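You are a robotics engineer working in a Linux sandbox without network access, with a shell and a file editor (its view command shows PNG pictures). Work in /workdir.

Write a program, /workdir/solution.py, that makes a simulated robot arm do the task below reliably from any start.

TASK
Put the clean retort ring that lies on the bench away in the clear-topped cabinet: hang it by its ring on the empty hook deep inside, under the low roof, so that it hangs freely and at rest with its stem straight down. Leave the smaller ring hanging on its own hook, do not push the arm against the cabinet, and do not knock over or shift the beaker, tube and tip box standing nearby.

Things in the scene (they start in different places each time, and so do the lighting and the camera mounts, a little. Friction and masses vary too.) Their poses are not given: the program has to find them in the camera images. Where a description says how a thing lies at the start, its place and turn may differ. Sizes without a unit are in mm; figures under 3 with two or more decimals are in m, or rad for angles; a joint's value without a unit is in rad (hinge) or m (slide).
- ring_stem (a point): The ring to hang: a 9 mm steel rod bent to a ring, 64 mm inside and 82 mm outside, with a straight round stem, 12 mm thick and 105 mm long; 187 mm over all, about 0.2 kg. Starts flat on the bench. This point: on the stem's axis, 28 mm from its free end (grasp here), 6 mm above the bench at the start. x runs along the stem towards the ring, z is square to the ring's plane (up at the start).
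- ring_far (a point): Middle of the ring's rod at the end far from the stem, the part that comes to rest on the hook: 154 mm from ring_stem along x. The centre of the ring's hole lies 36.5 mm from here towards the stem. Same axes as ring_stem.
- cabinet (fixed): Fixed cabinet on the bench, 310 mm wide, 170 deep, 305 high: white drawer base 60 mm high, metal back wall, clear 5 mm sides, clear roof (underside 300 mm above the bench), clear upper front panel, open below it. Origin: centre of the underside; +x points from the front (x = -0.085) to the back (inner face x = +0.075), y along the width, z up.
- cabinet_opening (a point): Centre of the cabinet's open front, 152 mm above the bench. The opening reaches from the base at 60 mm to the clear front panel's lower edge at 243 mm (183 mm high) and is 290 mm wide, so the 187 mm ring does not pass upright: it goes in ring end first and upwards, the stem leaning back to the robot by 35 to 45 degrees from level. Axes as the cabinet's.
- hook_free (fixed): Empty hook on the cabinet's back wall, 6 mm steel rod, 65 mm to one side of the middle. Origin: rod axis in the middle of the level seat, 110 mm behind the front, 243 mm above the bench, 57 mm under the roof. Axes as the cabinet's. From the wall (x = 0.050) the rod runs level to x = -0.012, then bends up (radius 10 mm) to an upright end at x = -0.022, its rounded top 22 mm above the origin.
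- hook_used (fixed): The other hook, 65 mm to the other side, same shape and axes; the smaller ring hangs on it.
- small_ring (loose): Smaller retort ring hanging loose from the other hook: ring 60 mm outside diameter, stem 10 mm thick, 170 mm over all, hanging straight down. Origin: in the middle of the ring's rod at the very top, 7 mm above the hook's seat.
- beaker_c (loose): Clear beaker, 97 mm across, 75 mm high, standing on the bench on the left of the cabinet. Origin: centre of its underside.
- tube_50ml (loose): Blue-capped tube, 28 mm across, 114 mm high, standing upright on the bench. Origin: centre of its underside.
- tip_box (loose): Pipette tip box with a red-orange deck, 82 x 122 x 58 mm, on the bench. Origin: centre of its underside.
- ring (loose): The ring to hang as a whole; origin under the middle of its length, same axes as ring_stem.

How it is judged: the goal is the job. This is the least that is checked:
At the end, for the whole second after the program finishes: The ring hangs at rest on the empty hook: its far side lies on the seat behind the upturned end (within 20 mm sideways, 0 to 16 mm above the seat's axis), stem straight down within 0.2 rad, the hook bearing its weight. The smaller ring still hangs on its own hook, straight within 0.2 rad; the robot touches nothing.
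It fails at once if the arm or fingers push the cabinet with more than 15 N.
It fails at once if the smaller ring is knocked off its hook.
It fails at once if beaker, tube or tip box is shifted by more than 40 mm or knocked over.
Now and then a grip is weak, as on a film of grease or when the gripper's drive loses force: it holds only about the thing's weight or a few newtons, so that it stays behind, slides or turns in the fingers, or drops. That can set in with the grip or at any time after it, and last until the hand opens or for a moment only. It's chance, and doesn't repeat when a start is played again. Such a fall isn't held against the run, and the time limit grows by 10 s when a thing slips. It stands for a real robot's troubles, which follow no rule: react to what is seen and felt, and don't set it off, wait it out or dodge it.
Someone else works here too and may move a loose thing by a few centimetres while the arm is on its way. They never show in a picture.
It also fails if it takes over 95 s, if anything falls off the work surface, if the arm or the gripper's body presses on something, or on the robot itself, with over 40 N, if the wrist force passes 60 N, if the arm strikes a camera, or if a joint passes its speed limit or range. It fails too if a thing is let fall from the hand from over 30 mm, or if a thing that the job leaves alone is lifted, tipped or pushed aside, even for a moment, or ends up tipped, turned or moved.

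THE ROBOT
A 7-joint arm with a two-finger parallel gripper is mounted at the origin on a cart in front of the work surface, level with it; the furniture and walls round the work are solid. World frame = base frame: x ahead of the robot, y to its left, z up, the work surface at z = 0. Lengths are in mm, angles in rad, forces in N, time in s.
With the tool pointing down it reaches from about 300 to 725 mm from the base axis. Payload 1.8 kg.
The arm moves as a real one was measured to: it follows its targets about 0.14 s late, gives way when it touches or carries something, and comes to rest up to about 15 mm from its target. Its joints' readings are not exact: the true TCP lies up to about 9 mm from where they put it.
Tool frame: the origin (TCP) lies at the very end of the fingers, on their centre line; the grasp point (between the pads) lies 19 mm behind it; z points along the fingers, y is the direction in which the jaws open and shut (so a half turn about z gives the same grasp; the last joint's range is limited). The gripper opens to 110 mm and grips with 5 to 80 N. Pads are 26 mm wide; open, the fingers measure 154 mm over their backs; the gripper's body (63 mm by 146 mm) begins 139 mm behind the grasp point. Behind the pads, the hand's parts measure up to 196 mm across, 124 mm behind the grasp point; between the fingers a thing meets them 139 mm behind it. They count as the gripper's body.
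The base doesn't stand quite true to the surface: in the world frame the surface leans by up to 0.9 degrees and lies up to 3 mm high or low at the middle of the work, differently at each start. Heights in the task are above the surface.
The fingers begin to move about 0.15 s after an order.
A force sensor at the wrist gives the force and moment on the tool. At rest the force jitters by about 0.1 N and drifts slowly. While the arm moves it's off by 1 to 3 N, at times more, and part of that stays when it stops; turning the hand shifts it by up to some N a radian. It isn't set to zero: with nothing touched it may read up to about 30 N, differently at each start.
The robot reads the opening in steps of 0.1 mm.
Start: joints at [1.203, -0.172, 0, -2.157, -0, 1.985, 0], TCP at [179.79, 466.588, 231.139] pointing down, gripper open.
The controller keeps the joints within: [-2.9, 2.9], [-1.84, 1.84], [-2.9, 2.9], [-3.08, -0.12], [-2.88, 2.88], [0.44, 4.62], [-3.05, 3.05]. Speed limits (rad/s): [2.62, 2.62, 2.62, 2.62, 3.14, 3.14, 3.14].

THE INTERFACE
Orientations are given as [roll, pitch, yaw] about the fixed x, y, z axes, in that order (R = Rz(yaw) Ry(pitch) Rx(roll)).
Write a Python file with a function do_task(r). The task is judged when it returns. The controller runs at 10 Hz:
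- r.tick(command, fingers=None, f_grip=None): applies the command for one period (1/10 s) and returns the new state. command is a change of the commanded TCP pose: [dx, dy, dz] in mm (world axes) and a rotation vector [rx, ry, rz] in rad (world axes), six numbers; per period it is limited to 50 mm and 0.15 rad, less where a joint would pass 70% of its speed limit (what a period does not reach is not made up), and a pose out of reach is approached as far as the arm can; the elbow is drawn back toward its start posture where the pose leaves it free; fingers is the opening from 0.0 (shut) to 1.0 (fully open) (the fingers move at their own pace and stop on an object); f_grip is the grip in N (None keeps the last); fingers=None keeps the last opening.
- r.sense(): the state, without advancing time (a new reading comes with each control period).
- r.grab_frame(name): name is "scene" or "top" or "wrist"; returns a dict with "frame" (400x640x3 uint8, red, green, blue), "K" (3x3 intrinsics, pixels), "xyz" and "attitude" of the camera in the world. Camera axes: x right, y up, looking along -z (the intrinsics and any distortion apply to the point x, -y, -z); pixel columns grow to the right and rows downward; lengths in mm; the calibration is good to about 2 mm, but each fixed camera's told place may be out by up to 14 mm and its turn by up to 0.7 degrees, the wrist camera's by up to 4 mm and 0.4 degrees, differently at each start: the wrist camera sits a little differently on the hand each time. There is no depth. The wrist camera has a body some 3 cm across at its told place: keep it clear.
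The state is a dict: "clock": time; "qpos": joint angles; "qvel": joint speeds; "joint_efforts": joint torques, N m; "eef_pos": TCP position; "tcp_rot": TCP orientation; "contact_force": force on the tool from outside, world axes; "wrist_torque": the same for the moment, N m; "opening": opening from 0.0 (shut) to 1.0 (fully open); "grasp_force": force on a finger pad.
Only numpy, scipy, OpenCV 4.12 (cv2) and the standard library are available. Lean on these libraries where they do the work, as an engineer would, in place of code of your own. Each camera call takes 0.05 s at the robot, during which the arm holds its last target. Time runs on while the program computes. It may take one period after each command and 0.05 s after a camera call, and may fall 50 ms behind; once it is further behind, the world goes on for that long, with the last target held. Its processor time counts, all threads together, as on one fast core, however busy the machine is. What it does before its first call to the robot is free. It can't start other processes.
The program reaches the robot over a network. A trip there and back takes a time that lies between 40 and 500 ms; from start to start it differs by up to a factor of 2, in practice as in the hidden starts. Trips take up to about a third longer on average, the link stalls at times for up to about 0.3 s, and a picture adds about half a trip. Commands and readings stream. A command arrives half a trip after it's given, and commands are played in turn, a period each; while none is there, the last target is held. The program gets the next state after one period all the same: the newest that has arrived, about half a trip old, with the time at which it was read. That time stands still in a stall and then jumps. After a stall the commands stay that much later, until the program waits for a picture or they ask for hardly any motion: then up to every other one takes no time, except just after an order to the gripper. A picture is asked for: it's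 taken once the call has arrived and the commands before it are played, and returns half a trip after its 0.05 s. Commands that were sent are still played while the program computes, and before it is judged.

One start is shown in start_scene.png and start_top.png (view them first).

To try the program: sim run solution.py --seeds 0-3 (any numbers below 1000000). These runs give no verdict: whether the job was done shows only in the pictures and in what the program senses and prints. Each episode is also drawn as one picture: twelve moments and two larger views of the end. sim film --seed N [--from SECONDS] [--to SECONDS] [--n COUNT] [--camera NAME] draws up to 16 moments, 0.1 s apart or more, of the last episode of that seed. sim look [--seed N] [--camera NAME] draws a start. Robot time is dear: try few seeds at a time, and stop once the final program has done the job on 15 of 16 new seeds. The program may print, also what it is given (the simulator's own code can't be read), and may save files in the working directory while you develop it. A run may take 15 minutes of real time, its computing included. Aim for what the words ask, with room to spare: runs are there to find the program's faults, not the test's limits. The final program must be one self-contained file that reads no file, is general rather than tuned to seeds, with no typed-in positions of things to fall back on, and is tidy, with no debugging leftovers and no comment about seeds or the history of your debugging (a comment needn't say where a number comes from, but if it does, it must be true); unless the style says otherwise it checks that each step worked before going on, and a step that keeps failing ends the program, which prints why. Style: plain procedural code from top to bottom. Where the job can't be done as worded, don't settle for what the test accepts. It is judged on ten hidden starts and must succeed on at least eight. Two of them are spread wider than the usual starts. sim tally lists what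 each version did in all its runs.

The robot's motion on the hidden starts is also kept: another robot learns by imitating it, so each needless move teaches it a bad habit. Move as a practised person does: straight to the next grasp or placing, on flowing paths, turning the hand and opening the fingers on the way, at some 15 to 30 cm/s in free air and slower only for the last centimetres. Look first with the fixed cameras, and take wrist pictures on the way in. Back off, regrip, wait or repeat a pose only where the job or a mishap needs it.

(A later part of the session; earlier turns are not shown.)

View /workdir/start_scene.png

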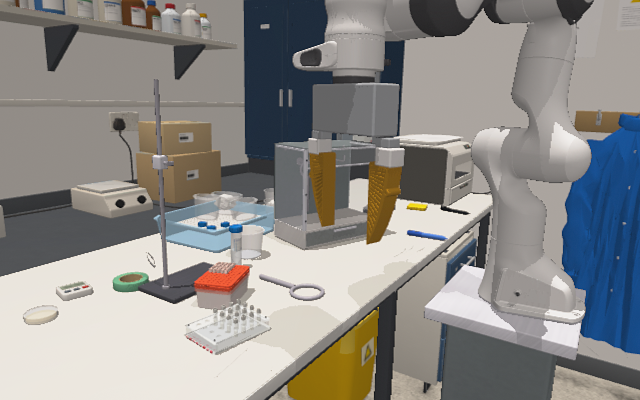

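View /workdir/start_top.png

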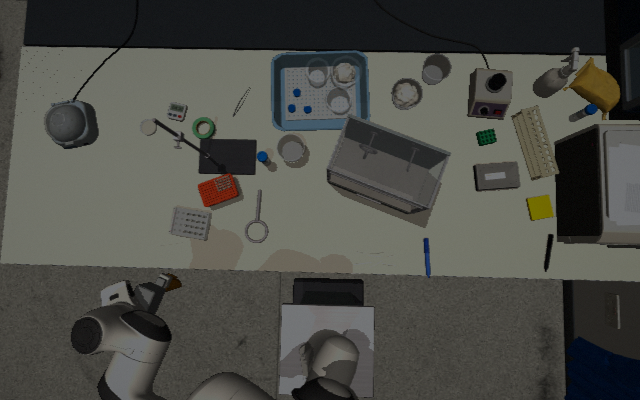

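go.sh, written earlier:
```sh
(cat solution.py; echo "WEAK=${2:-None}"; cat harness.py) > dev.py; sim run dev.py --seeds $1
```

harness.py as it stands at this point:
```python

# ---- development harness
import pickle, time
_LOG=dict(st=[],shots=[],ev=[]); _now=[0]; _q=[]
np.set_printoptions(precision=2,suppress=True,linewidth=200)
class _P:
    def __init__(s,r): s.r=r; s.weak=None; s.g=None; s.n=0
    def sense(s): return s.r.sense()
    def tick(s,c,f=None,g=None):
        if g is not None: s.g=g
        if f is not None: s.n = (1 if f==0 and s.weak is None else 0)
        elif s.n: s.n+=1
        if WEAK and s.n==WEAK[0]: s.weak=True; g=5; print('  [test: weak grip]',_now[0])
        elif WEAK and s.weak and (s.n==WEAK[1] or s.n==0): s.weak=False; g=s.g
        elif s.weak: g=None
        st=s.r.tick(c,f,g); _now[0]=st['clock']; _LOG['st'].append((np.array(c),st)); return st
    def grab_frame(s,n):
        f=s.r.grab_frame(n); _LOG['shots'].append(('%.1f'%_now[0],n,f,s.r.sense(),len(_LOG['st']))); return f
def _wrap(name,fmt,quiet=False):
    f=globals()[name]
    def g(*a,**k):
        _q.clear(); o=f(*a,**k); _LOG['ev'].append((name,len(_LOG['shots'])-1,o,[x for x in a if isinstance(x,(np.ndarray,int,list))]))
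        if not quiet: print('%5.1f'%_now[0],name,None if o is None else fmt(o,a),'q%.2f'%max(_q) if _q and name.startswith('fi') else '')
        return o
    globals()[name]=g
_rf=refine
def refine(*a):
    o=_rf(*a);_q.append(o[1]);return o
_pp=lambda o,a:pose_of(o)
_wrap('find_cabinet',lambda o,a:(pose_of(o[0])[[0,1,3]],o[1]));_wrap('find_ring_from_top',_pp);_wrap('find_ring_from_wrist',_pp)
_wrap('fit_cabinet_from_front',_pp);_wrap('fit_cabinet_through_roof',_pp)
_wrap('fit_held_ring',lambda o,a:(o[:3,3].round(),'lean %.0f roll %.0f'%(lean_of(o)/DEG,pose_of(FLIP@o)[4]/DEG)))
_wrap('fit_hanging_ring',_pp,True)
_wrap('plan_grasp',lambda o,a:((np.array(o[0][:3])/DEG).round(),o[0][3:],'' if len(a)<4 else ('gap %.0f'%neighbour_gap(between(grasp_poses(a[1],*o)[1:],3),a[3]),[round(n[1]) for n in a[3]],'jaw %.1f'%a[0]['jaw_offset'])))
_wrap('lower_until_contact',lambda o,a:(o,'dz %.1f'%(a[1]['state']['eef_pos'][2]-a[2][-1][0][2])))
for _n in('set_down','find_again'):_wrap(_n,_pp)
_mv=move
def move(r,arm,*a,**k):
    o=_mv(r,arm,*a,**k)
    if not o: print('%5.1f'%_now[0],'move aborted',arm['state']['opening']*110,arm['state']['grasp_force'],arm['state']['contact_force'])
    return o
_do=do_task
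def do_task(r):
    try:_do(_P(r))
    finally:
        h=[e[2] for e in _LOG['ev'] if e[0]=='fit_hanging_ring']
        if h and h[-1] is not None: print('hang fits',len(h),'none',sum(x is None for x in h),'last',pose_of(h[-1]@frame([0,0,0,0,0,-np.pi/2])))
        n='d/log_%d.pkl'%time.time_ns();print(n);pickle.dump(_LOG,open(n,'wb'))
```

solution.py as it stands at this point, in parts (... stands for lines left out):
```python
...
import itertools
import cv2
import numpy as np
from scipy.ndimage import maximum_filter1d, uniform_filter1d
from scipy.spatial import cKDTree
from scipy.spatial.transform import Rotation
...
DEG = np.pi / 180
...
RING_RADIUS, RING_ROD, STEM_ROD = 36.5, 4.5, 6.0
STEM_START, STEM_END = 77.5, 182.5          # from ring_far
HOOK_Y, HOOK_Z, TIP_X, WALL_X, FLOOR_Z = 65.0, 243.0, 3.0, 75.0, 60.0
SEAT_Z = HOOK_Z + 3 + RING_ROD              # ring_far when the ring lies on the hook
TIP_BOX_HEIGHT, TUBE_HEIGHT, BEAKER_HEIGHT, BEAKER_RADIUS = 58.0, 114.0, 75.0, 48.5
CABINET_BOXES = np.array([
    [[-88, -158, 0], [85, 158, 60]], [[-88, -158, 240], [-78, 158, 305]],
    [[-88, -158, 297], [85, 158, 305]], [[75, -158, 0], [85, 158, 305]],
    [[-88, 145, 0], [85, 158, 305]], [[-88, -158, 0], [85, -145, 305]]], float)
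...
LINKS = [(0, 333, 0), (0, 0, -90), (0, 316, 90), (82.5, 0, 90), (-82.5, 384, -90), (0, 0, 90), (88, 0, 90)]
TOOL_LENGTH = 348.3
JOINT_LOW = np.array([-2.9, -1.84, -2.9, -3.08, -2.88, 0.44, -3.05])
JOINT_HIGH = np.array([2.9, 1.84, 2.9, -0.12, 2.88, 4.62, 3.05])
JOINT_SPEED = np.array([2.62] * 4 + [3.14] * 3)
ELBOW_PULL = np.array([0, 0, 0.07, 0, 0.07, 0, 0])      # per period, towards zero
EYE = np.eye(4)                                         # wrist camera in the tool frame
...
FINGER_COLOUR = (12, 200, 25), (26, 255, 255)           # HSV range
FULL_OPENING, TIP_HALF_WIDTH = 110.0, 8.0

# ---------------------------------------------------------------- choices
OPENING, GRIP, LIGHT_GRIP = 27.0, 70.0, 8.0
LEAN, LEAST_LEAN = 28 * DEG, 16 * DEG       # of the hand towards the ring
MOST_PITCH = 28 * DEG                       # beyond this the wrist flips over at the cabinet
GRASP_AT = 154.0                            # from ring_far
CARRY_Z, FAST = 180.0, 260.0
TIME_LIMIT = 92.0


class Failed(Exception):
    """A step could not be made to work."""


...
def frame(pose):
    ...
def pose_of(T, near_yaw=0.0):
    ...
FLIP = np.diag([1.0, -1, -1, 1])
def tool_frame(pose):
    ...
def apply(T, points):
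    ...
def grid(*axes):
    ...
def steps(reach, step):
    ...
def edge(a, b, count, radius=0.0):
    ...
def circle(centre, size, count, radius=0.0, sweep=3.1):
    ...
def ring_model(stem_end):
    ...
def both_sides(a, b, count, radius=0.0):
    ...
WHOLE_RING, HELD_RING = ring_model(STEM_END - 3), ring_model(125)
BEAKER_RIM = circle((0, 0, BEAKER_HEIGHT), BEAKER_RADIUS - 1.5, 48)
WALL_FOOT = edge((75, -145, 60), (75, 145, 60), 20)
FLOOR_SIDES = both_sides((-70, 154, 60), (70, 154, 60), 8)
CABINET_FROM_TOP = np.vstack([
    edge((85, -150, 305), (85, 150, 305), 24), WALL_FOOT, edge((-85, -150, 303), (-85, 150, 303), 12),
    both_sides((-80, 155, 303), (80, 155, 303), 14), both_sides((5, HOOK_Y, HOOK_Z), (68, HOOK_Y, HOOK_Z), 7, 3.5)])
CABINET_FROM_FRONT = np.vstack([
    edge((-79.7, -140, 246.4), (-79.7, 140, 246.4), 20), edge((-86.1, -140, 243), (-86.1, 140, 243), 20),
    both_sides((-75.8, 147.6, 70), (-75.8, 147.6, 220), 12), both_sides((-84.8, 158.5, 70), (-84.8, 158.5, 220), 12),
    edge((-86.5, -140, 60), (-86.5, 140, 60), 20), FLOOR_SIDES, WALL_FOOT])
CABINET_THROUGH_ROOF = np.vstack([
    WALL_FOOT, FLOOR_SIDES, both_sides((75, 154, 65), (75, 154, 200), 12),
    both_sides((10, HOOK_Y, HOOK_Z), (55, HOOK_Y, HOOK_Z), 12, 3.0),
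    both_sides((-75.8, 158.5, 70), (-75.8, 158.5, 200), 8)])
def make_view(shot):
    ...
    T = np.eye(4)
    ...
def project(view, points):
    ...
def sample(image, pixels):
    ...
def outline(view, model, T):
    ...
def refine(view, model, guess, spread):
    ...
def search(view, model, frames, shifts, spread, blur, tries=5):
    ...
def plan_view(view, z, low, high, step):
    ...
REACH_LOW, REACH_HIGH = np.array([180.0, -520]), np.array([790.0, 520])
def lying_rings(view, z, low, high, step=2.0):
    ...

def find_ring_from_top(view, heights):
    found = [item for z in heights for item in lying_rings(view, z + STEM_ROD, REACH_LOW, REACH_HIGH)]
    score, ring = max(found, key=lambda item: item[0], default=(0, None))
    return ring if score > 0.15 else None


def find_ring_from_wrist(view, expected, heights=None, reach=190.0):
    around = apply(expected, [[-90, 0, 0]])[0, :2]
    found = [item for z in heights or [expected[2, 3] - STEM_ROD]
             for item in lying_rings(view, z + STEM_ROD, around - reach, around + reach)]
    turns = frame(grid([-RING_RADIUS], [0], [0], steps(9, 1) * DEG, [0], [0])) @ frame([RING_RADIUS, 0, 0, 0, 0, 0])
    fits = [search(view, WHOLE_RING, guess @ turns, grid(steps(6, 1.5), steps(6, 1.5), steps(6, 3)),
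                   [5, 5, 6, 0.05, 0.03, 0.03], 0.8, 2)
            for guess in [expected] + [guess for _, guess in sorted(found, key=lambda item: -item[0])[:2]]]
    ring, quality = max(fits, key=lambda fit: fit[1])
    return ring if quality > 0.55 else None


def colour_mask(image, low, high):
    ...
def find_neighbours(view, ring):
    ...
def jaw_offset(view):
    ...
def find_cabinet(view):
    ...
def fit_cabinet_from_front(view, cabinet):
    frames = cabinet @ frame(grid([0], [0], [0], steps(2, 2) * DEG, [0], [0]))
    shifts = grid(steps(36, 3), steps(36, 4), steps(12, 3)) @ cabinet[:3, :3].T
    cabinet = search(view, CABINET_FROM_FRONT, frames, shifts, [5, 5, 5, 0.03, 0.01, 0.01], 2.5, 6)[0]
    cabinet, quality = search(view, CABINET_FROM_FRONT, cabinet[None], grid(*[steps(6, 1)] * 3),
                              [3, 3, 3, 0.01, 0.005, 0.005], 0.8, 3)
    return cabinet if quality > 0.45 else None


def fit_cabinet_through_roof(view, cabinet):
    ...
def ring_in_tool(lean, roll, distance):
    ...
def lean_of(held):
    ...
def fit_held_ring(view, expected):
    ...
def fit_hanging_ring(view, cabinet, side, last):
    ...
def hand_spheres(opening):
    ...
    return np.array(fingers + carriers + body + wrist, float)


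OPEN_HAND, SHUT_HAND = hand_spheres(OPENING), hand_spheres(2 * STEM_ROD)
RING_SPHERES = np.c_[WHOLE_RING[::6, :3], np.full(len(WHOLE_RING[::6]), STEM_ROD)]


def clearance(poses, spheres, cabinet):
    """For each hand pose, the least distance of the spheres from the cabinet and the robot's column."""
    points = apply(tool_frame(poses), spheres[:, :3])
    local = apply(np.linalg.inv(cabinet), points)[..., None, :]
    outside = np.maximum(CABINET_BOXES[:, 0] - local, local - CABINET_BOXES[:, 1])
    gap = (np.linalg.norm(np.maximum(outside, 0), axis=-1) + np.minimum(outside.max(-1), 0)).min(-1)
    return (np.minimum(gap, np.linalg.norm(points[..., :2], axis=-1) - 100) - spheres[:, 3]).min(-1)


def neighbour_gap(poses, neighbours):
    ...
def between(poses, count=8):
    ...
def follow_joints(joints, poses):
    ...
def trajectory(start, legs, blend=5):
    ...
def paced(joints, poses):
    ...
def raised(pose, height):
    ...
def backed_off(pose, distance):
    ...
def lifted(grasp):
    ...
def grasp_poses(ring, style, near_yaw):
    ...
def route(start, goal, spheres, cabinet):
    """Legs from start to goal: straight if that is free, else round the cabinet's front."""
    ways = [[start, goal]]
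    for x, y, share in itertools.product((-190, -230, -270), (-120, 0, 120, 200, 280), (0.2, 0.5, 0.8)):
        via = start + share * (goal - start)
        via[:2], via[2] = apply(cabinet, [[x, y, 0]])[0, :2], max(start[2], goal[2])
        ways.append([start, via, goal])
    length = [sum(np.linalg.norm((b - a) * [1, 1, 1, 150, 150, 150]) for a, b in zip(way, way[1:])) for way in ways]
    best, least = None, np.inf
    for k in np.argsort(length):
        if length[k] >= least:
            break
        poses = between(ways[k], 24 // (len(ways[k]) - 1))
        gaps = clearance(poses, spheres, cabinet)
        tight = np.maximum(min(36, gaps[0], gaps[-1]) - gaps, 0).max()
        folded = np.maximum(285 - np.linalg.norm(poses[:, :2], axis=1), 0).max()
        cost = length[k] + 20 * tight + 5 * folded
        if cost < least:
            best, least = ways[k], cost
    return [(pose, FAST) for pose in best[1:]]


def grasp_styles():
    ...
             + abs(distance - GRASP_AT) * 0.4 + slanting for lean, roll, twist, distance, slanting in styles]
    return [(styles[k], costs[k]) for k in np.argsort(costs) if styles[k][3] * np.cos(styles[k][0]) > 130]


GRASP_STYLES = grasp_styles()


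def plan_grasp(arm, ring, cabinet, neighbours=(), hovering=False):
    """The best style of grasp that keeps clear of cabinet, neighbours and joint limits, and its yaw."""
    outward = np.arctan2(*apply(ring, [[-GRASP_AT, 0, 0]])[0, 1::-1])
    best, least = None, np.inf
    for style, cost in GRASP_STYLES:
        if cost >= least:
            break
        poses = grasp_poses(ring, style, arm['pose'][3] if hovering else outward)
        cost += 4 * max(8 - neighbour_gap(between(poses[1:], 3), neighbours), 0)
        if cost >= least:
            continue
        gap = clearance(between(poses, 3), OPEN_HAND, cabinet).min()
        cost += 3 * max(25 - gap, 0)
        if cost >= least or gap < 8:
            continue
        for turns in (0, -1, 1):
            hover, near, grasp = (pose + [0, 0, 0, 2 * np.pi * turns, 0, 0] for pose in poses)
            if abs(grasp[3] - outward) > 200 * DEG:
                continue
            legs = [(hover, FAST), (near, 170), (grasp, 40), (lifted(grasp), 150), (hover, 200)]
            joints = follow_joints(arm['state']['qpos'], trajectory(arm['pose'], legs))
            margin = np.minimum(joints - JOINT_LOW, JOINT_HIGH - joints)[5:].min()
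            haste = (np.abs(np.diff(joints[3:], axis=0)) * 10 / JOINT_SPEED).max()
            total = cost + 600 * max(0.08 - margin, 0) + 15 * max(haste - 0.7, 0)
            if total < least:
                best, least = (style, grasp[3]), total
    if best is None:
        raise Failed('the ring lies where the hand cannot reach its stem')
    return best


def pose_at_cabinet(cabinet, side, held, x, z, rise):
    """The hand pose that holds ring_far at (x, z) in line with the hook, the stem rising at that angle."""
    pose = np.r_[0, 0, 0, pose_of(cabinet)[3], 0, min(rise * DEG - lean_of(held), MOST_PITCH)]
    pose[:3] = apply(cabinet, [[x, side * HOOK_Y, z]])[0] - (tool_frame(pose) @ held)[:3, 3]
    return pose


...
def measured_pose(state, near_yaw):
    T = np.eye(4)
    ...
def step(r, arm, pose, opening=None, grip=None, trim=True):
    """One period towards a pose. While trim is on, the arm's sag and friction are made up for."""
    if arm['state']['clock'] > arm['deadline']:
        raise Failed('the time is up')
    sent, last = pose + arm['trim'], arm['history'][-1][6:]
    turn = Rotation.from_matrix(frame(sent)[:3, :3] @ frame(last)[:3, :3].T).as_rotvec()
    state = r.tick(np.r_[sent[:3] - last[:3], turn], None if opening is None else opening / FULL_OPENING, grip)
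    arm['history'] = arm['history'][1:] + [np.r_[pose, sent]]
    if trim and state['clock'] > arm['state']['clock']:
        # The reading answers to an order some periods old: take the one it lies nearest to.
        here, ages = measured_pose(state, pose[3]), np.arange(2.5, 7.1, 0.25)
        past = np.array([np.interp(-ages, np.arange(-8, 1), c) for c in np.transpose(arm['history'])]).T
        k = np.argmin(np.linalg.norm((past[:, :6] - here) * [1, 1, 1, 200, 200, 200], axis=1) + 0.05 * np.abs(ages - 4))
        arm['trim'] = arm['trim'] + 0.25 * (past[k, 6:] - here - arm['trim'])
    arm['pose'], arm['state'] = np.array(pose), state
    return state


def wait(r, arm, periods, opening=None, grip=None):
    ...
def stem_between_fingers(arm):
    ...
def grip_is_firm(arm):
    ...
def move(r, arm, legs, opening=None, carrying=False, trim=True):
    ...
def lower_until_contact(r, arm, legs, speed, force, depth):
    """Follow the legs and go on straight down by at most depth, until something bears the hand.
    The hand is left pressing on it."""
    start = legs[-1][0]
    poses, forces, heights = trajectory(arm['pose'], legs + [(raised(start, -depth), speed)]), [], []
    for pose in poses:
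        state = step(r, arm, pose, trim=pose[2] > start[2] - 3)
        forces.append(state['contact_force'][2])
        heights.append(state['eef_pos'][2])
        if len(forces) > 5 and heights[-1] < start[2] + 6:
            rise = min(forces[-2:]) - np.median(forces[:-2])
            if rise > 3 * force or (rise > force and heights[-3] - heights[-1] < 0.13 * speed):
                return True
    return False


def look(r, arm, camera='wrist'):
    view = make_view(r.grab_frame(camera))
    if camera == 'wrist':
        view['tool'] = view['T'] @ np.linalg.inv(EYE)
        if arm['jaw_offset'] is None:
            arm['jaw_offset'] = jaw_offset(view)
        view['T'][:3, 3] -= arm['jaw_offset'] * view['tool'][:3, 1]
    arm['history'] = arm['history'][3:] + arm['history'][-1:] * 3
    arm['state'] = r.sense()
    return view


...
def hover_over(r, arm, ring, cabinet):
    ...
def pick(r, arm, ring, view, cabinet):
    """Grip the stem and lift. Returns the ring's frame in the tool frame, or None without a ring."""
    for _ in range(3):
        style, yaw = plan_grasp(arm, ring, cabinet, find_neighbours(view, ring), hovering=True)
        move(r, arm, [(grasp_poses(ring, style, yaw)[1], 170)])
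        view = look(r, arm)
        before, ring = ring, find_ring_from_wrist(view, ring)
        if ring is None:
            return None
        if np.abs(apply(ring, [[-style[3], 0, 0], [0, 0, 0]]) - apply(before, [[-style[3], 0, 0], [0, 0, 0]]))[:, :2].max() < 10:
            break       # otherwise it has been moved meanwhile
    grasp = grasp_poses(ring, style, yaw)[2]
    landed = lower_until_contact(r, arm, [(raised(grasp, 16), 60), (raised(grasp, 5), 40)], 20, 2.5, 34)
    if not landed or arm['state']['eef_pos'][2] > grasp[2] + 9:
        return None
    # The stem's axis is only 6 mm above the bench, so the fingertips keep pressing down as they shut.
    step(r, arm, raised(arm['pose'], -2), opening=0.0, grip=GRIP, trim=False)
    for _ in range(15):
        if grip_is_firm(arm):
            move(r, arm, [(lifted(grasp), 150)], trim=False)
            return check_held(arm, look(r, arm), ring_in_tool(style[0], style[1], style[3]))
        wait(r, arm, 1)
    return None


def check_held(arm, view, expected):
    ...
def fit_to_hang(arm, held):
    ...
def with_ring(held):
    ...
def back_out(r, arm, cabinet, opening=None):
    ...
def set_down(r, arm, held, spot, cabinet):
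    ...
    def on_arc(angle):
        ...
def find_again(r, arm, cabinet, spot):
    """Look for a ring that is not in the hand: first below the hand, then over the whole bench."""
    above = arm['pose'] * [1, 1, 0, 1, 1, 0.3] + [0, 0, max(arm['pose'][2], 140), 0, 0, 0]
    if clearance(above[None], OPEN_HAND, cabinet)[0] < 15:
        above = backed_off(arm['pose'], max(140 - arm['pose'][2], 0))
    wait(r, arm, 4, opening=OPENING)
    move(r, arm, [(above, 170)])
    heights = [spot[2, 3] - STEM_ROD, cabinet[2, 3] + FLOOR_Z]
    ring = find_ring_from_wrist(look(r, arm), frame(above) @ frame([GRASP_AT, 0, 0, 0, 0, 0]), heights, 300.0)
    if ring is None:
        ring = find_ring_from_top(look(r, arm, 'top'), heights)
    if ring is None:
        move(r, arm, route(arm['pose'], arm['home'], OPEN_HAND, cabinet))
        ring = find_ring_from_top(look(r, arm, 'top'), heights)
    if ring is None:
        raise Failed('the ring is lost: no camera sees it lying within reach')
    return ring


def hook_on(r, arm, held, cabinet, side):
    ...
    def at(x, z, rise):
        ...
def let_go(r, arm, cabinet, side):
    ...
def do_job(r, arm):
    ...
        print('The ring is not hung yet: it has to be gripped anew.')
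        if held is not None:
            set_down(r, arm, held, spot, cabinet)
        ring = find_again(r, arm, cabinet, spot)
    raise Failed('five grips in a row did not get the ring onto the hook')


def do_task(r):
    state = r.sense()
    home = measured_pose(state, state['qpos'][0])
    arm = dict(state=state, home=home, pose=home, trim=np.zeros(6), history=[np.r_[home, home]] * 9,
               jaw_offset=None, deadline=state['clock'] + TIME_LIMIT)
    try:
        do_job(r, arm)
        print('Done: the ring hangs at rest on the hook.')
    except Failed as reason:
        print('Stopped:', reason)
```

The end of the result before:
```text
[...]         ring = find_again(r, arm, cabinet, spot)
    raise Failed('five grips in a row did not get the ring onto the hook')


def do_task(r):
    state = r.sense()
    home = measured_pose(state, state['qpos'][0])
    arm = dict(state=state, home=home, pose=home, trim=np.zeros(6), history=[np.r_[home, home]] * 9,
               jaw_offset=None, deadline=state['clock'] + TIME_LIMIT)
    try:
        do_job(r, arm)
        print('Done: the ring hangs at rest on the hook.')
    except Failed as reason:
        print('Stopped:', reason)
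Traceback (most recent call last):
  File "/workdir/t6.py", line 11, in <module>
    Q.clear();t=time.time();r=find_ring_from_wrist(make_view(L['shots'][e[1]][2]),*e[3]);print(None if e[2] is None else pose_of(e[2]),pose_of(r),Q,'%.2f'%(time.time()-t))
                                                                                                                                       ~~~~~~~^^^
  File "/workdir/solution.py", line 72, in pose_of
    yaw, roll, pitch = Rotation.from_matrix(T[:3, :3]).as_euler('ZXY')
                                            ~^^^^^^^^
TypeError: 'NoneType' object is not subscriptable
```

```bash
cd /workdir; export OMP_NUM_THREADS=1 OPENBLAS_NUM_THREADS=1
python3 - <<'E'
s=open('solution.py').read()
def R(a,b):
    global s
    assert a in s,a
    s=s.replace(a,b)
def F(name,new):
    global s
    a=s.index('def '+name+'(');b=s.index('\n\n\n',a);s=s[:a]+new.strip('\n')+s[b:]
R("score > 0.15 else","score > 0.25 else")
R("steps(36, 4), steps(12, 3)","steps(36, 4), steps(15, 3)")
R("def find_ring_from_wrist(view, expected, heights=None, reach=190.0):","def find_ring_from_wrist(view, expected, heights=None, reach=190.0, least=0.55):")
R("    return ring if quality > 0.55 else None","    return ring if quality > least else None")
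R("def clearance(poses, spheres, cabinet):","def clearance(poses, spheres, cabinet, boxes=CABINET_BOXES):")
R("np.maximum(CABINET_BOXES[:, 0] - local, local - CABINET_BOXES[:, 1])","np.maximum(boxes[:, 0] - local, local - boxes[:, 1])")
R("    best, least = None, np.inf\n    for style, cost","    boxes = CABINET_BOXES[1:] if lies_in_cabinet(ring, cabinet) else CABINET_BOXES\n    best, least = None, np.inf\n    for style, cost")
R("OPEN_HAND, cabinet).min()\n        cost += 3","OPEN_HAND, cabinet, boxes).min()\n        cost += 3")
R("def plan_grasp(",'''def lies_in_cabinet(ring, cabinet):
    return ring[2, 3] > cabinet[2, 3] + FLOOR_Z / 2


def plan_grasp(''')
R("def pose_at_cabinet(",'''def free_place(arm, overview, cabinet, last_place):
    """The nearest place on the bare bench where the ring can be laid and gripped anew, as a ring frame."""
    tcp, yaw = arm['pose'][:2], arm['pose'][3]
    edges = overview['tensor'][..., 0] + overview['tensor'][..., 2] > 0.04 ** 2
    crowded = cv2.dilate(edges.astype(np.uint8), cv2.getStructuringElement(cv2.MORPH_ELLIPSE, (21, 21)))
    changes = grid(steps(240, 30), steps(240, 30), steps(120, 30) * DEG)
    changes = changes[np.argsort(np.linalg.norm(changes * [1, 1, 130], axis=1))]
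    stems = np.c_[tcp + changes[:, :2], np.full(len(changes), cabinet[2, 3] + STEM_ROD), yaw + changes[:, 2], 0 * changes[:, :2]]
    places = frame(stems) @ frame([GRASP_AT, 0, 0, 0, 0, 0])
    bare = ~sample(crowded, project(overview, apply(places, RING_SPHERES[:, :3]))[0]).any(1)
    reach, turn = np.hypot(*stems[:, :2].T), stems[:, 3] - np.arctan2(stems[:, 1], stems[:, 0])
    options = list(places[bare & (reach > 350) & (reach < 600) & (np.abs(turn) < 150 * DEG)])
    if np.linalg.norm(apply(last_place, [[-GRASP_AT, 0, 0]])[0, :2] - tcp) < 80:
        options.insert(0, last_place)
    for place in options:
        poses = np.array(grasp_poses(place, (LEAST_LEAN + 4 * DEG, 0, 0, GRASP_AT, False), yaw))
        if clearance(poses, np.vstack([OPEN_HAND, [[GRASP_AT, 0, -50, 10]]]), cabinet).min() > 22:
            return place
    return last_place


def pose_at_cabinet(''')
R("""arm['trim'] + 0.25 * (past[k, 6:] - here - arm['trim'])""","""np.clip(arm['trim'] + 0.25 * (past[k, 6:] - here - arm['trim']), -MOST_TRIM, MOST_TRIM)""")
R("TIME_LIMIT = ","MOST_TRIM = np.array([20, 20, 20, 0.08, 0.08, 0.08])\nTIME_LIMIT = ")
F('move','''
def move(r, arm, legs, opening=None, grip_check=None, in_contact=False):
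    """Follow the legs. Stops and returns False on a collision, or when the check of the grip fails.
    A move that starts in_contact is neither guarded nor trimmed."""
    force, pressed = arm['state']['contact_force'], 0
    for k, pose in enumerate(paced(arm['state']['qpos'], trajectory(arm['pose'], legs))):
        state = step(r, arm, pose, opening if k == 0 else None, trim=not in_contact)
        pressed = pressed + 1 if np.linalg.norm(state['contact_force'] - force) > 10 and not in_contact else 0
        force = force + 0.05 * (state['contact_force'] - force) * (not pressed)
        if pressed >= 2:
            for back in trajectory(pose, [(measured_pose(state, pose[3]), FAST)], blend=3):
                step(r, arm, back, trim=False)
            return False
        if grip_check and not grip_check(arm):
            return False
    return True
''')
R("heights[-1] < start[2] + 6","heights[-1] < start[2] + 9")
R("        arm['jaw_offset'] is None" if 0 else "    arm['state'] = r.sense()\n    return view","    arm['state'] = r.sense()\n    return view")
a=s.index("    landed = lower_until_contact");b=s.index("def do_task")
s=s[:a]+'''    if lies_in_cabinet(ring, cabinet) and apply(np.linalg.inv(cabinet), [grasp[:3]])[0, 0] < -95:
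        move(r, arm, [(raised(grasp, -10), 60)])        # the stem overhangs the cabinet's floor
        wait(r, arm, 3)
    elif not lower_until_contact(r, arm, [(raised(grasp, 17), 60), (raised(grasp, 6), 40)], 20, 2.5, 36):
        return
    # The stem's axis is only 6 mm above the bench, so the fingertips keep pressing down as they shut.
    step(r, arm, raised(arm['pose'], -2), opening=0.0, grip=GRIP, trim=False)
    for _ in range(15):
        if grip_is_firm(arm):
            move(r, arm, [(lifted(grasp), 150)], in_contact=True)
            arm['held'] = ring_in_tool(style[0], style[1], style[3])
            look_at_held_ring(r, arm)
            return
        wait(r, arm, 1)


def look_at_held_ring(r, arm):
    """Take a wrist picture and bring arm['held'] up to date from it."""
    view = look(r, arm)
    if arm['held'] is None or not stem_between_fingers(arm):
        arm['held'] = None
    else:
        seen = fit_held_ring(view, arm['held'])     # a ring hidden by the fingers hangs down from them
        arm['held'] = ring_in_tool(-90 * DEG - arm['pose'][5], 0, GRASP_AT) if seen is None else seen
    return view


def fit_to_hang(arm):
    """Whether the ring is held firmly, and so that the fingers will clear the front panel."""
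    held = arm['held']
    return held is not None and grip_is_firm(arm) and lean_of(held) > LEAST_LEAN and held[0, 3] > 122


def with_ring(held):
    return np.vstack([SHUT_HAND, np.c_[apply(held, RING_SPHERES[:, :3]), RING_SPHERES[:, 3]]])


def bring_over_hook(r, arm, cabinet, side):
    """Carry the ring in and up over the hook's end, correcting the cabinet's frame on the way.
    Returns where ring_far was last seen, in that frame, or None if the ring has dropped."""
    def at(x, z, rise):
        return pose_at_cabinet(cabinet, side, arm['held'], x, z, rise)

    start, before = arm['pose'].copy(), at(-125, 205, lean_of(arm['held']) / DEG)
    start[2] = max(start[2], CARRY_Z)
    upright = start * [1, 1, 1, 1, 1, 0.3]
    if clearance(upright[None], with_ring(arm['held']), cabinet)[0] > 40:
        start = upright
    legs = [(start, 200)] + route(start, before, with_ring(arm['held']), cabinet) + [(at(-36, 226, 49), 160)]
    arrived = move(r, arm, legs, grip_check=grip_is_firm)
    view = look_at_held_ring(r, arm)
    seen = fit_cabinet_from_front(view, cabinet) if arrived else None
    if seen is not None:
        cabinet[:] = seen
        if fit_to_hang(arm):
            legs = [(at(-22, 252, 50), 90), (at(-18, 285, 50), 80), (at(14, 283, 51), 60)]
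            arrived = move(r, arm, legs, grip_check=grip_is_firm)
            view = look_at_held_ring(r, arm)
            seen = fit_cabinet_through_roof(view, cabinet) if arrived else None
            cabinet[:] = cabinet if seen is None else seen
    return None if arm['held'] is None else (np.linalg.inv(cabinet) @ view['tool'] @ arm['held'])[:3, 3]


def is_over_hook(far, side):
    behind_end = far[0] > TIP_X + 3 and far[2] > HOOK_Z
    return abs(far[1] - side * HOOK_Y) < 22 and (behind_end or (far[0] > TIP_X - 15 and far[2] > HOOK_Z + 29))


def rest_on_hook(r, arm, cabinet, side, far):
    """Lower the ring behind the hook's end, steepening it as far as the wrist allows, until the hook bears it."""
    corners = [(16, 273, 53), (16, SEAT_Z + 7, 58)] if far[2] > SEAT_Z + 10 else [(16, SEAT_Z + 3, 58)]
    legs = [(pose_at_cabinet(cabinet, side, arm['held'], *corner), 40) for corner in corners]
    lower_until_contact(r, arm, legs, 18, 1.0, 22)


def let_go(r, arm, cabinet, side):
    """Open, draw back, and watch until the ring hangs still. False if it is not on the hook."""
    wait(r, arm, 3, opening=OPENING)
    arm['held'] = None
    move(r, arm, [(backed_off(arm['pose'], 50), 100)], in_contact=True)
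    ring, ends, misses = None, [], 0
    for _ in range(30):
        ring = fit_hanging_ring(look(r, arm), cabinet, side, ring)
        misses = misses + 1 if ring is None else 0
        if misses == 3:
            return False
        if ring is not None:
            ends.append(apply(ring, [[-STEM_END, 0, 0]])[0])
            if len(ends) >= 4 and np.ptp(ends[-4:], axis=0)[:2].max() < 1.5 and ring[2, 0] > np.cos(0.18):
                return True
        wait(r, arm, 2)
    raise Failed('the ring is on the hook but does not come to rest hanging straight')


def hand_depth(arm, cabinet):
    """The fingertips' x in the cabinet's frame, or minus infinity if they are not before its opening."""
    x, y, _ = apply(np.linalg.inv(cabinet), [arm['pose'][:3]])[0]
    return x if abs(y) < 145 else -np.inf


def draw_ring_out(r, arm, cabinet):
    """If the held ring is inside the cabinet, bring it out under the front panel."""
    x, y, z = (np.linalg.inv(cabinet) @ tool_frame(arm['pose']) @ arm['held'])[:3, 3]
    if x > -115 and abs(y) < 145:
        low = raised(arm['pose'], np.clip(z, FLOOR_Z + 15, 205) - z)
        low[:3] -= cabinet[:3, 0] * min(x + 115, 15)
        out = pose_at_cabinet(cabinet, y / HOOK_Y, arm['held'], -125, np.clip(z, FLOOR_Z + 15, 205),
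                              lean_of(arm['held']) / DEG)
        if not move(r, arm, [(low, 80), (out, 100)]):
            raise Failed('the ring is caught in the cabinet')


def set_down(r, arm, place, cabinet):
    """Lay the ring on the bench, far end first, letting a drooping ring turn in the fingers."""
    held, yaw = arm['held'], pose_of(place, arm['pose'][3])[3]
    distance, droop = np.linalg.norm(held[:3, 3]), np.clip(-lean_of(held), 0, 80 * DEG)

    def on_arc(angle):
        tcp = apply(frame([*place[:3, 3], yaw, 0, 0]), [[-distance * np.cos(angle), 0, distance * np.sin(angle)]])[0]
        return np.r_[tcp, yaw, 0, -max(lean_of(held), 0)]

    touching = raised(on_arc(droop), 15)
    above = raised(touching, max(arm['pose'][2] - touching[2], 0) / 2)
    if move(r, arm, route(arm['pose'], above, with_ring(held), cabinet) + [(touching, 150)], grip_check=stem_between_fingers):
        wait(r, arm, 1, grip=LIGHT_GRIP if droop > 5 * DEG else GRIP)
        arc = [(raised(on_arc(angle), -3), 100) for angle in np.linspace(droop, 0, 7) if angle > 8 * DEG]
        lower_until_contact(r, arm, arc + [(raised(on_arc(0), 8), 60)], 25, 3.0, 30)
    arm['held'] = None


def find_again(r, arm, cabinet):
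    """Look for a ring that is not in the hand: first below the hand, then over the whole bench."""
    wait(r, arm, 4, opening=OPENING)
    above = arm['pose'] * [1, 1, 0, 1, 1, 0.3] + [0, 0, max(arm['pose'][2], 145), 0, 0, 0]
    if hand_depth(arm, cabinet) > -170:
        above = arm['pose'] - np.r_[cabinet[:3, 0] * (hand_depth(arm, cabinet) + 170), 0, 0, 0]
        above[2], above[5] = max(above[2], 190), min(above[5], 12 * DEG)
    elif clearance(above[None], OPEN_HAND, cabinet)[0] < 15:
        above = backed_off(arm['pose'], max(145 - arm['pose'][2], 0))
    move(r, arm, [(above, 170)], in_contact=True)
    heights = [cabinet[2, 3], cabinet[2, 3] + FLOOR_Z]
    ring = find_ring_from_wrist(look(r, arm), frame(above) @ frame([GRASP_AT, 0, 0, 0, 0, 0]), heights, 300.0, 0.66)
    if ring is None:
        ring = find_ring_from_top(look(r, arm, 'top'), heights)
    if ring is None:        # the arm may be hiding it
        move(r, arm, route(arm['pose'], arm['home'], OPEN_HAND, cabinet))
        ring = find_ring_from_top(look(r, arm, 'top'), heights)
    if ring is None:
        raise Failed('the ring is lost: no camera sees it lying within reach')
    return ring


def do_job(r, arm):
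    overview = look(r, arm, 'top')
    cabinet, side = find_cabinet(overview)
    ring = find_ring_from_top(overview, [0.0])
    if ring is None:
        raise Failed('the ring was not found in the top picture')
    place = ring
    for attempt in range(5):
        seen, view = hover_over(r, arm, ring, cabinet)
        if seen is not None:
            if attempt == 0:
                # The cabinet shares the top camera's error. It is only partly trusted: the ring may have been moved.
                error = seen[:3, 3] - ring[:3, 3]
                cabinet[:3, 3] += error * min(0.7, 10 / (np.linalg.norm(error[:2]) + 1e-6))
            place = place if lies_in_cabinet(seen, cabinet) else seen
            pick(r, arm, seen, view, cabinet)
        for _ in range(2):
            if not fit_to_hang(arm):
                break
            far = bring_over_hook(r, arm, cabinet, side)
            over_hook = far is not None and is_over_hook(far, side)
            if over_hook:
                rest_on_hook(r, arm, cabinet, side, far)
            if (over_hook or (far is None and hand_depth(arm, cabinet) > -125)) and let_go(r, arm, cabinet, side):
                return
            if arm['held'] is not None:
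                draw_ring_out(r, arm, cabinet)
        print('The ring is not hung yet: it has to be gripped anew.')
        if arm['held'] is not None:
            draw_ring_out(r, arm, cabinet)
            set_down(r, arm, free_place(arm, overview, cabinet, place), cabinet)
        ring = find_again(r, arm, cabinet)
    raise Failed('five grips in a row did not get the ring onto the hook')


'''+s[b:]
R('''"""Grip the stem and lift. Returns the ring's frame in the tool frame, or None without a ring."""''','''"""Grip the stem and lift. If that works, arm['held'] becomes the ring's frame in the tool frame."""''')
R("        if ring is None:\n            return None\n        if np.abs","        if ring is None:\n            return\n        if np.abs")
R("jaw_offset=None, deadline","jaw_offset=None, held=None, deadline")
open('solution.py','w').write(s)
s=open('harness.py').read()
s=s.replace("for _n in('set_down','find_again')","for _n in('set_down','find_again','free_place')")
s=s.replace("_mv=move","_wrap('bring_over_hook',lambda o,a:o)\n_mv=move")
s=s.replace("s.weak=True; g=5;","s.weak=True; g=5; f=.15 if len(WEAK)>2 else f;").replace("s.weak=False; g=s.g","s.weak=False; g=s.g; f=0. if len(WEAK)>2 and f is None else f")
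open('harness.py','w').write(s)
E
bash go.sh 3 "(28,999)" & sleep 3; wait; bash go.sh 4 "(62,66)"; bash go.sh 5 "(34,38,1)"; bash go.sh 6 "(58,62,1)"
```

```text
seed 3: ran (16.7 s, 0.66 s of it while the program computed)
  peaks (forces smoothed over 0.04 s; joint_speed as a share of its limit): {'wrist_N': 11.34, 'joint_speed': 0.32}; upsets: ['ring was moved 25 mm at 1.6 s']
  printed:
      0.0 find_cabinet (array([ 569.65, -235.47,   -0.17]), -1) q0.82
      0.0 find_ring_from_top [503.07 225.12   6.     1.02   0.    -0.  ] 
      0.0 plan_grasp (array([28.,  0.,  0.]), (154.0, False), '') 
      2.5 find_ring_from_wrist [494.97 265.39   3.15   1.03  -0.01  -0.02] q0.81
      2.5 plan_grasp (array([28.,  0.,  0.]), (154.0, False), ('gap 50', [], 'jaw 1.4')) 
      4.1 find_ring_from_wrist [494.45 267.07   8.4    1.04  -0.01   0.03] q0.89
      6.3 lower_until_contact (True, 'dz -3.4') 
      7.7 fit_held_ring (array([133.,  -1., -74.]), 'lean 30 roll -1') q0.86
      [test: weak grip] 9.3167
      9.5 move aborted 9.815384615384616 5.618875524960458 [ 2.15 -1.82 -0.32]
      9.5 fit_held_ring (array([101.,   2., 115.]), 'lean -47 roll -1') q0.90
      9.5 bring_over_hook [-190.42  268.44   54.2 ] 
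    The ring is not hung yet: it has to be gripped anew.
      9.5 free_place [563.26  96.77   5.31   0.57   0.    -0.  ] 
     10.7 move aborted 0.4619004524886878 0.0 [ 0.69 -0.7  -0.4 ]
     10.7 set_down None 
     11.6 find_ring_from_wrist None q0.27
     11.6 find_ring_from_top None 
     14.8 find_ring_from_top None 
    Stopped: the ring is lost: no camera sees it lying within reach
    d/log_1799224020343680579.pkl
seed 3 drawn, picture: /workdir/pics/film_19_3.png
1 run
seed 4: ran (22.02 s, 1.23 s of it while the program computed)
  peaks (forces smoothed over 0.04 s; joint_speed as a share of its limit): {'wrist_N': 8.37, 'joint_speed': 0.33}
  printed:
      0.0 find_cabinet (array([ 543.54, -232.68,   -0.22]), 1) q0.80
      0.0 find_ring_from_top [379.91 392.45   6.     1.52   0.    -0.  ] 
      0.0 plan_grasp (array([28.,  0.,  0.]), (154.0, False), '') 
      1.9 find_ring_from_wrist [392.37 398.91  11.08   1.51   0.    -0.02] q0.87
      1.9 plan_grasp (array([28.,  0.,  0.]), (154.0, False), ('gap 50', [63, 80], 'jaw 0.0')) 
      3.4 find_ring_from_wrist [391.63 397.78   7.63   1.51   0.02  -0.03] q0.94
      5.7 lower_until_contact (True, 'dz -4.8') 
      7.2 fit_held_ring (array([134.,  -1., -68.]), 'lean 29 roll -1') q0.89
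     10.9 fit_held_ring (array([133.,  -1., -69.]), 'lean 29 roll -0') q0.69
     10.9 fit_cabinet_from_front [ 566.2  -243.4     4.25   -0.2    -0.01   -0.  ] q0.72
      [test: weak grip] 12.5083
     12.7 move aborted 9.930859728506789 4.982288220198825 [-5.79  0.93 -3.02]
     12.7 fit_held_ring (array([144.,   0., -45.]), 'lean 21 roll 2') q0.69
     12.7 bring_over_hook [ 12.16  64.05 265.83] 
     14.6 lower_until_contact (True, 'dz 2.4') 
    Done: the ring hangs at rest on the hook.
    hang fits 9 none 0 last [ 36.34  64.64 254.16  -0.01   0.01  -0.01]
    d/log_1799224052032729785.pkl
seed 4 drawn, picture: /workdir/pics/film_20_4.png
1 run
seed 5: ran (33.64 s, 1.48 s of it while the program computed)
  peaks (forces smoothed over 0.04 s; joint_speed as a share of its limit): {'wrist_N': 9.73, 'joint_speed': 0.31}
  printed:
      0.0 find_cabinet (array([ 607.1 , -261.38,   -0.32]), -1) q0.81
      0.0 find_ring_from_top [594.52 229.49   6.     1.34   0.    -0.  ] 
      0.0 plan_grasp (array([28.,  0.,  0.]), (154.0, False), '') 
      2.9 find_ring_from_wrist [603.09 239.87   7.99   1.35   0.    -0.02] q0.89
      2.9 plan_grasp (array([28.,  0.,  0.]), (154.0, False), ('gap 24', [77], 'jaw 2.2')) 
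      4.4 find_ring_from_wrist [601.7  240.33   7.35   1.35   0.02  -0.01] q0.91
      6.6 lower_until_contact (True, 'dz -4.5') 
      7.9 fit_held_ring (array([134.,  -2., -71.]), 'lean 30 roll -1') q0.87
      [test: weak grip] 10.1917
     10.5 move aborted 9.930859728506789 4.997189782443456 [ 1.43 -5.46 -1.86]
     10.5 bring_over_hook None 
    The ring is not hung yet: it has to be gripped anew.
     11.7 find_ring_from_wrist [ 455.11 -149.29    3.82    0.23   -0.01   -0.  ] q0.79
     11.7 find_again [ 455.11 -149.29    3.82    0.23   -0.01   -0.  ] q0.79
     11.7 plan_grasp (array([20.,  0.,  0.]), (154.0, False), '') 
     12.9 find_ring_from_wrist [ 455.04 -148.29    3.15    0.22    0.     -0.02] q0.86
     12.9 plan_grasp (array([20.,  0.,  0.]), (154.0, False), ('gap 50', [111], 'jaw 2.2')) 
     14.4 find_ring_from_wrist [ 454.98 -147.29    1.54    0.22    0.02   -0.04] q0.90
     16.8 lower_until_contact (True, 'dz -9.4') 
     18.3 fit_held_ring (array([140.,  -2., -51.]), 'lean 21 roll -0') q0.90
     21.0 fit_held_ring (array([139.,  -2., -53.]), 'lean 22 roll -1') q0.77
     21.0 fit_cabinet_from_front [ 624.16 -263.72    4.08   -0.32    0.      0.01] q0.79
     23.1 fit_held_ring (array([142.,  -1., -53.]), 'lean 19 roll 2') q0.80
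     23.1 fit_cabinet_through_roof [ 622.38 -263.17    4.78   -0.31    0.01    0.01] q0.64
     23.1 bring_over_hook [  9.95 -61.08 282.17] 
     25.2 lower_until_contact (True, 'dz -9.0') 
    Done: the ring hangs at rest on the hook.
    hang fits 11 none 0 last [ 29.98 -65.25 249.14   0.19   0.     0.01]
    d/log_1799224102275342981.pkl
seed 5 drawn, picture: /workdir/pics/film_21_5.png
1 run
seed 6: ran (20.27 s, 1.46 s of it while the program computed)
  peaks (forces smoothed over 0.04 s; joint_speed as a share of its limit): {'wrist_N': 16.47, 'joint_speed': 0.5}
  printed:
      0.0 find_cabinet (array([ 592.72, -247.6 ,   -0.23]), 1) q0.87
      0.0 find_ring_from_top [373.48 228.57   6.     2.67   0.    -0.  ] 
      0.0 plan_grasp (array([28.,  0.,  0.]), (154.0, False), '') 
      2.6 find_ring_from_wrist [381.39 242.15  15.66   2.67   0.01  -0.01] q0.84
      2.6 plan_grasp (array([28.,  0.,  0.]), (154.0, False), ('gap 50', [68], 'jaw 2.5')) 
      4.2 find_ring_from_wrist [378.73 243.93  14.18   2.67   0.01  -0.03] q0.89
      6.5 lower_until_contact (True, 'dz -10.8') 
      7.9 fit_held_ring (array([133.,  -1., -72.]), 'lean 29 roll -1') q0.91
     12.2 fit_held_ring (array([133.,  -1., -73.]), 'lean 27 roll 1') q0.81
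     12.2 fit_cabinet_from_front [ 597.63 -243.63    8.6    -0.24   -0.     -0.  ] q0.90
      [test: weak grip] 13.0083
     13.2 move aborted 9.815384615384616 5.607976242899895 [-2.91  6.04 -1.34]
     13.2 bring_over_hook None 
    The ring is not hung yet: it has to be gripped anew.
     17.8 find_ring_from_wrist [ 598.76 -131.59   73.37    1.28    0.01   -0.  ] q0.67
     17.8 find_again [ 598.76 -131.59   73.37    1.28    0.01   -0.  ] q0.67
    Stopped: the ring lies where the hand cannot reach its stem
    d/log_1799224134902789588.pkl
seed 6 drawn, picture: /workdir/pics/film_22_6.png
1 run
```

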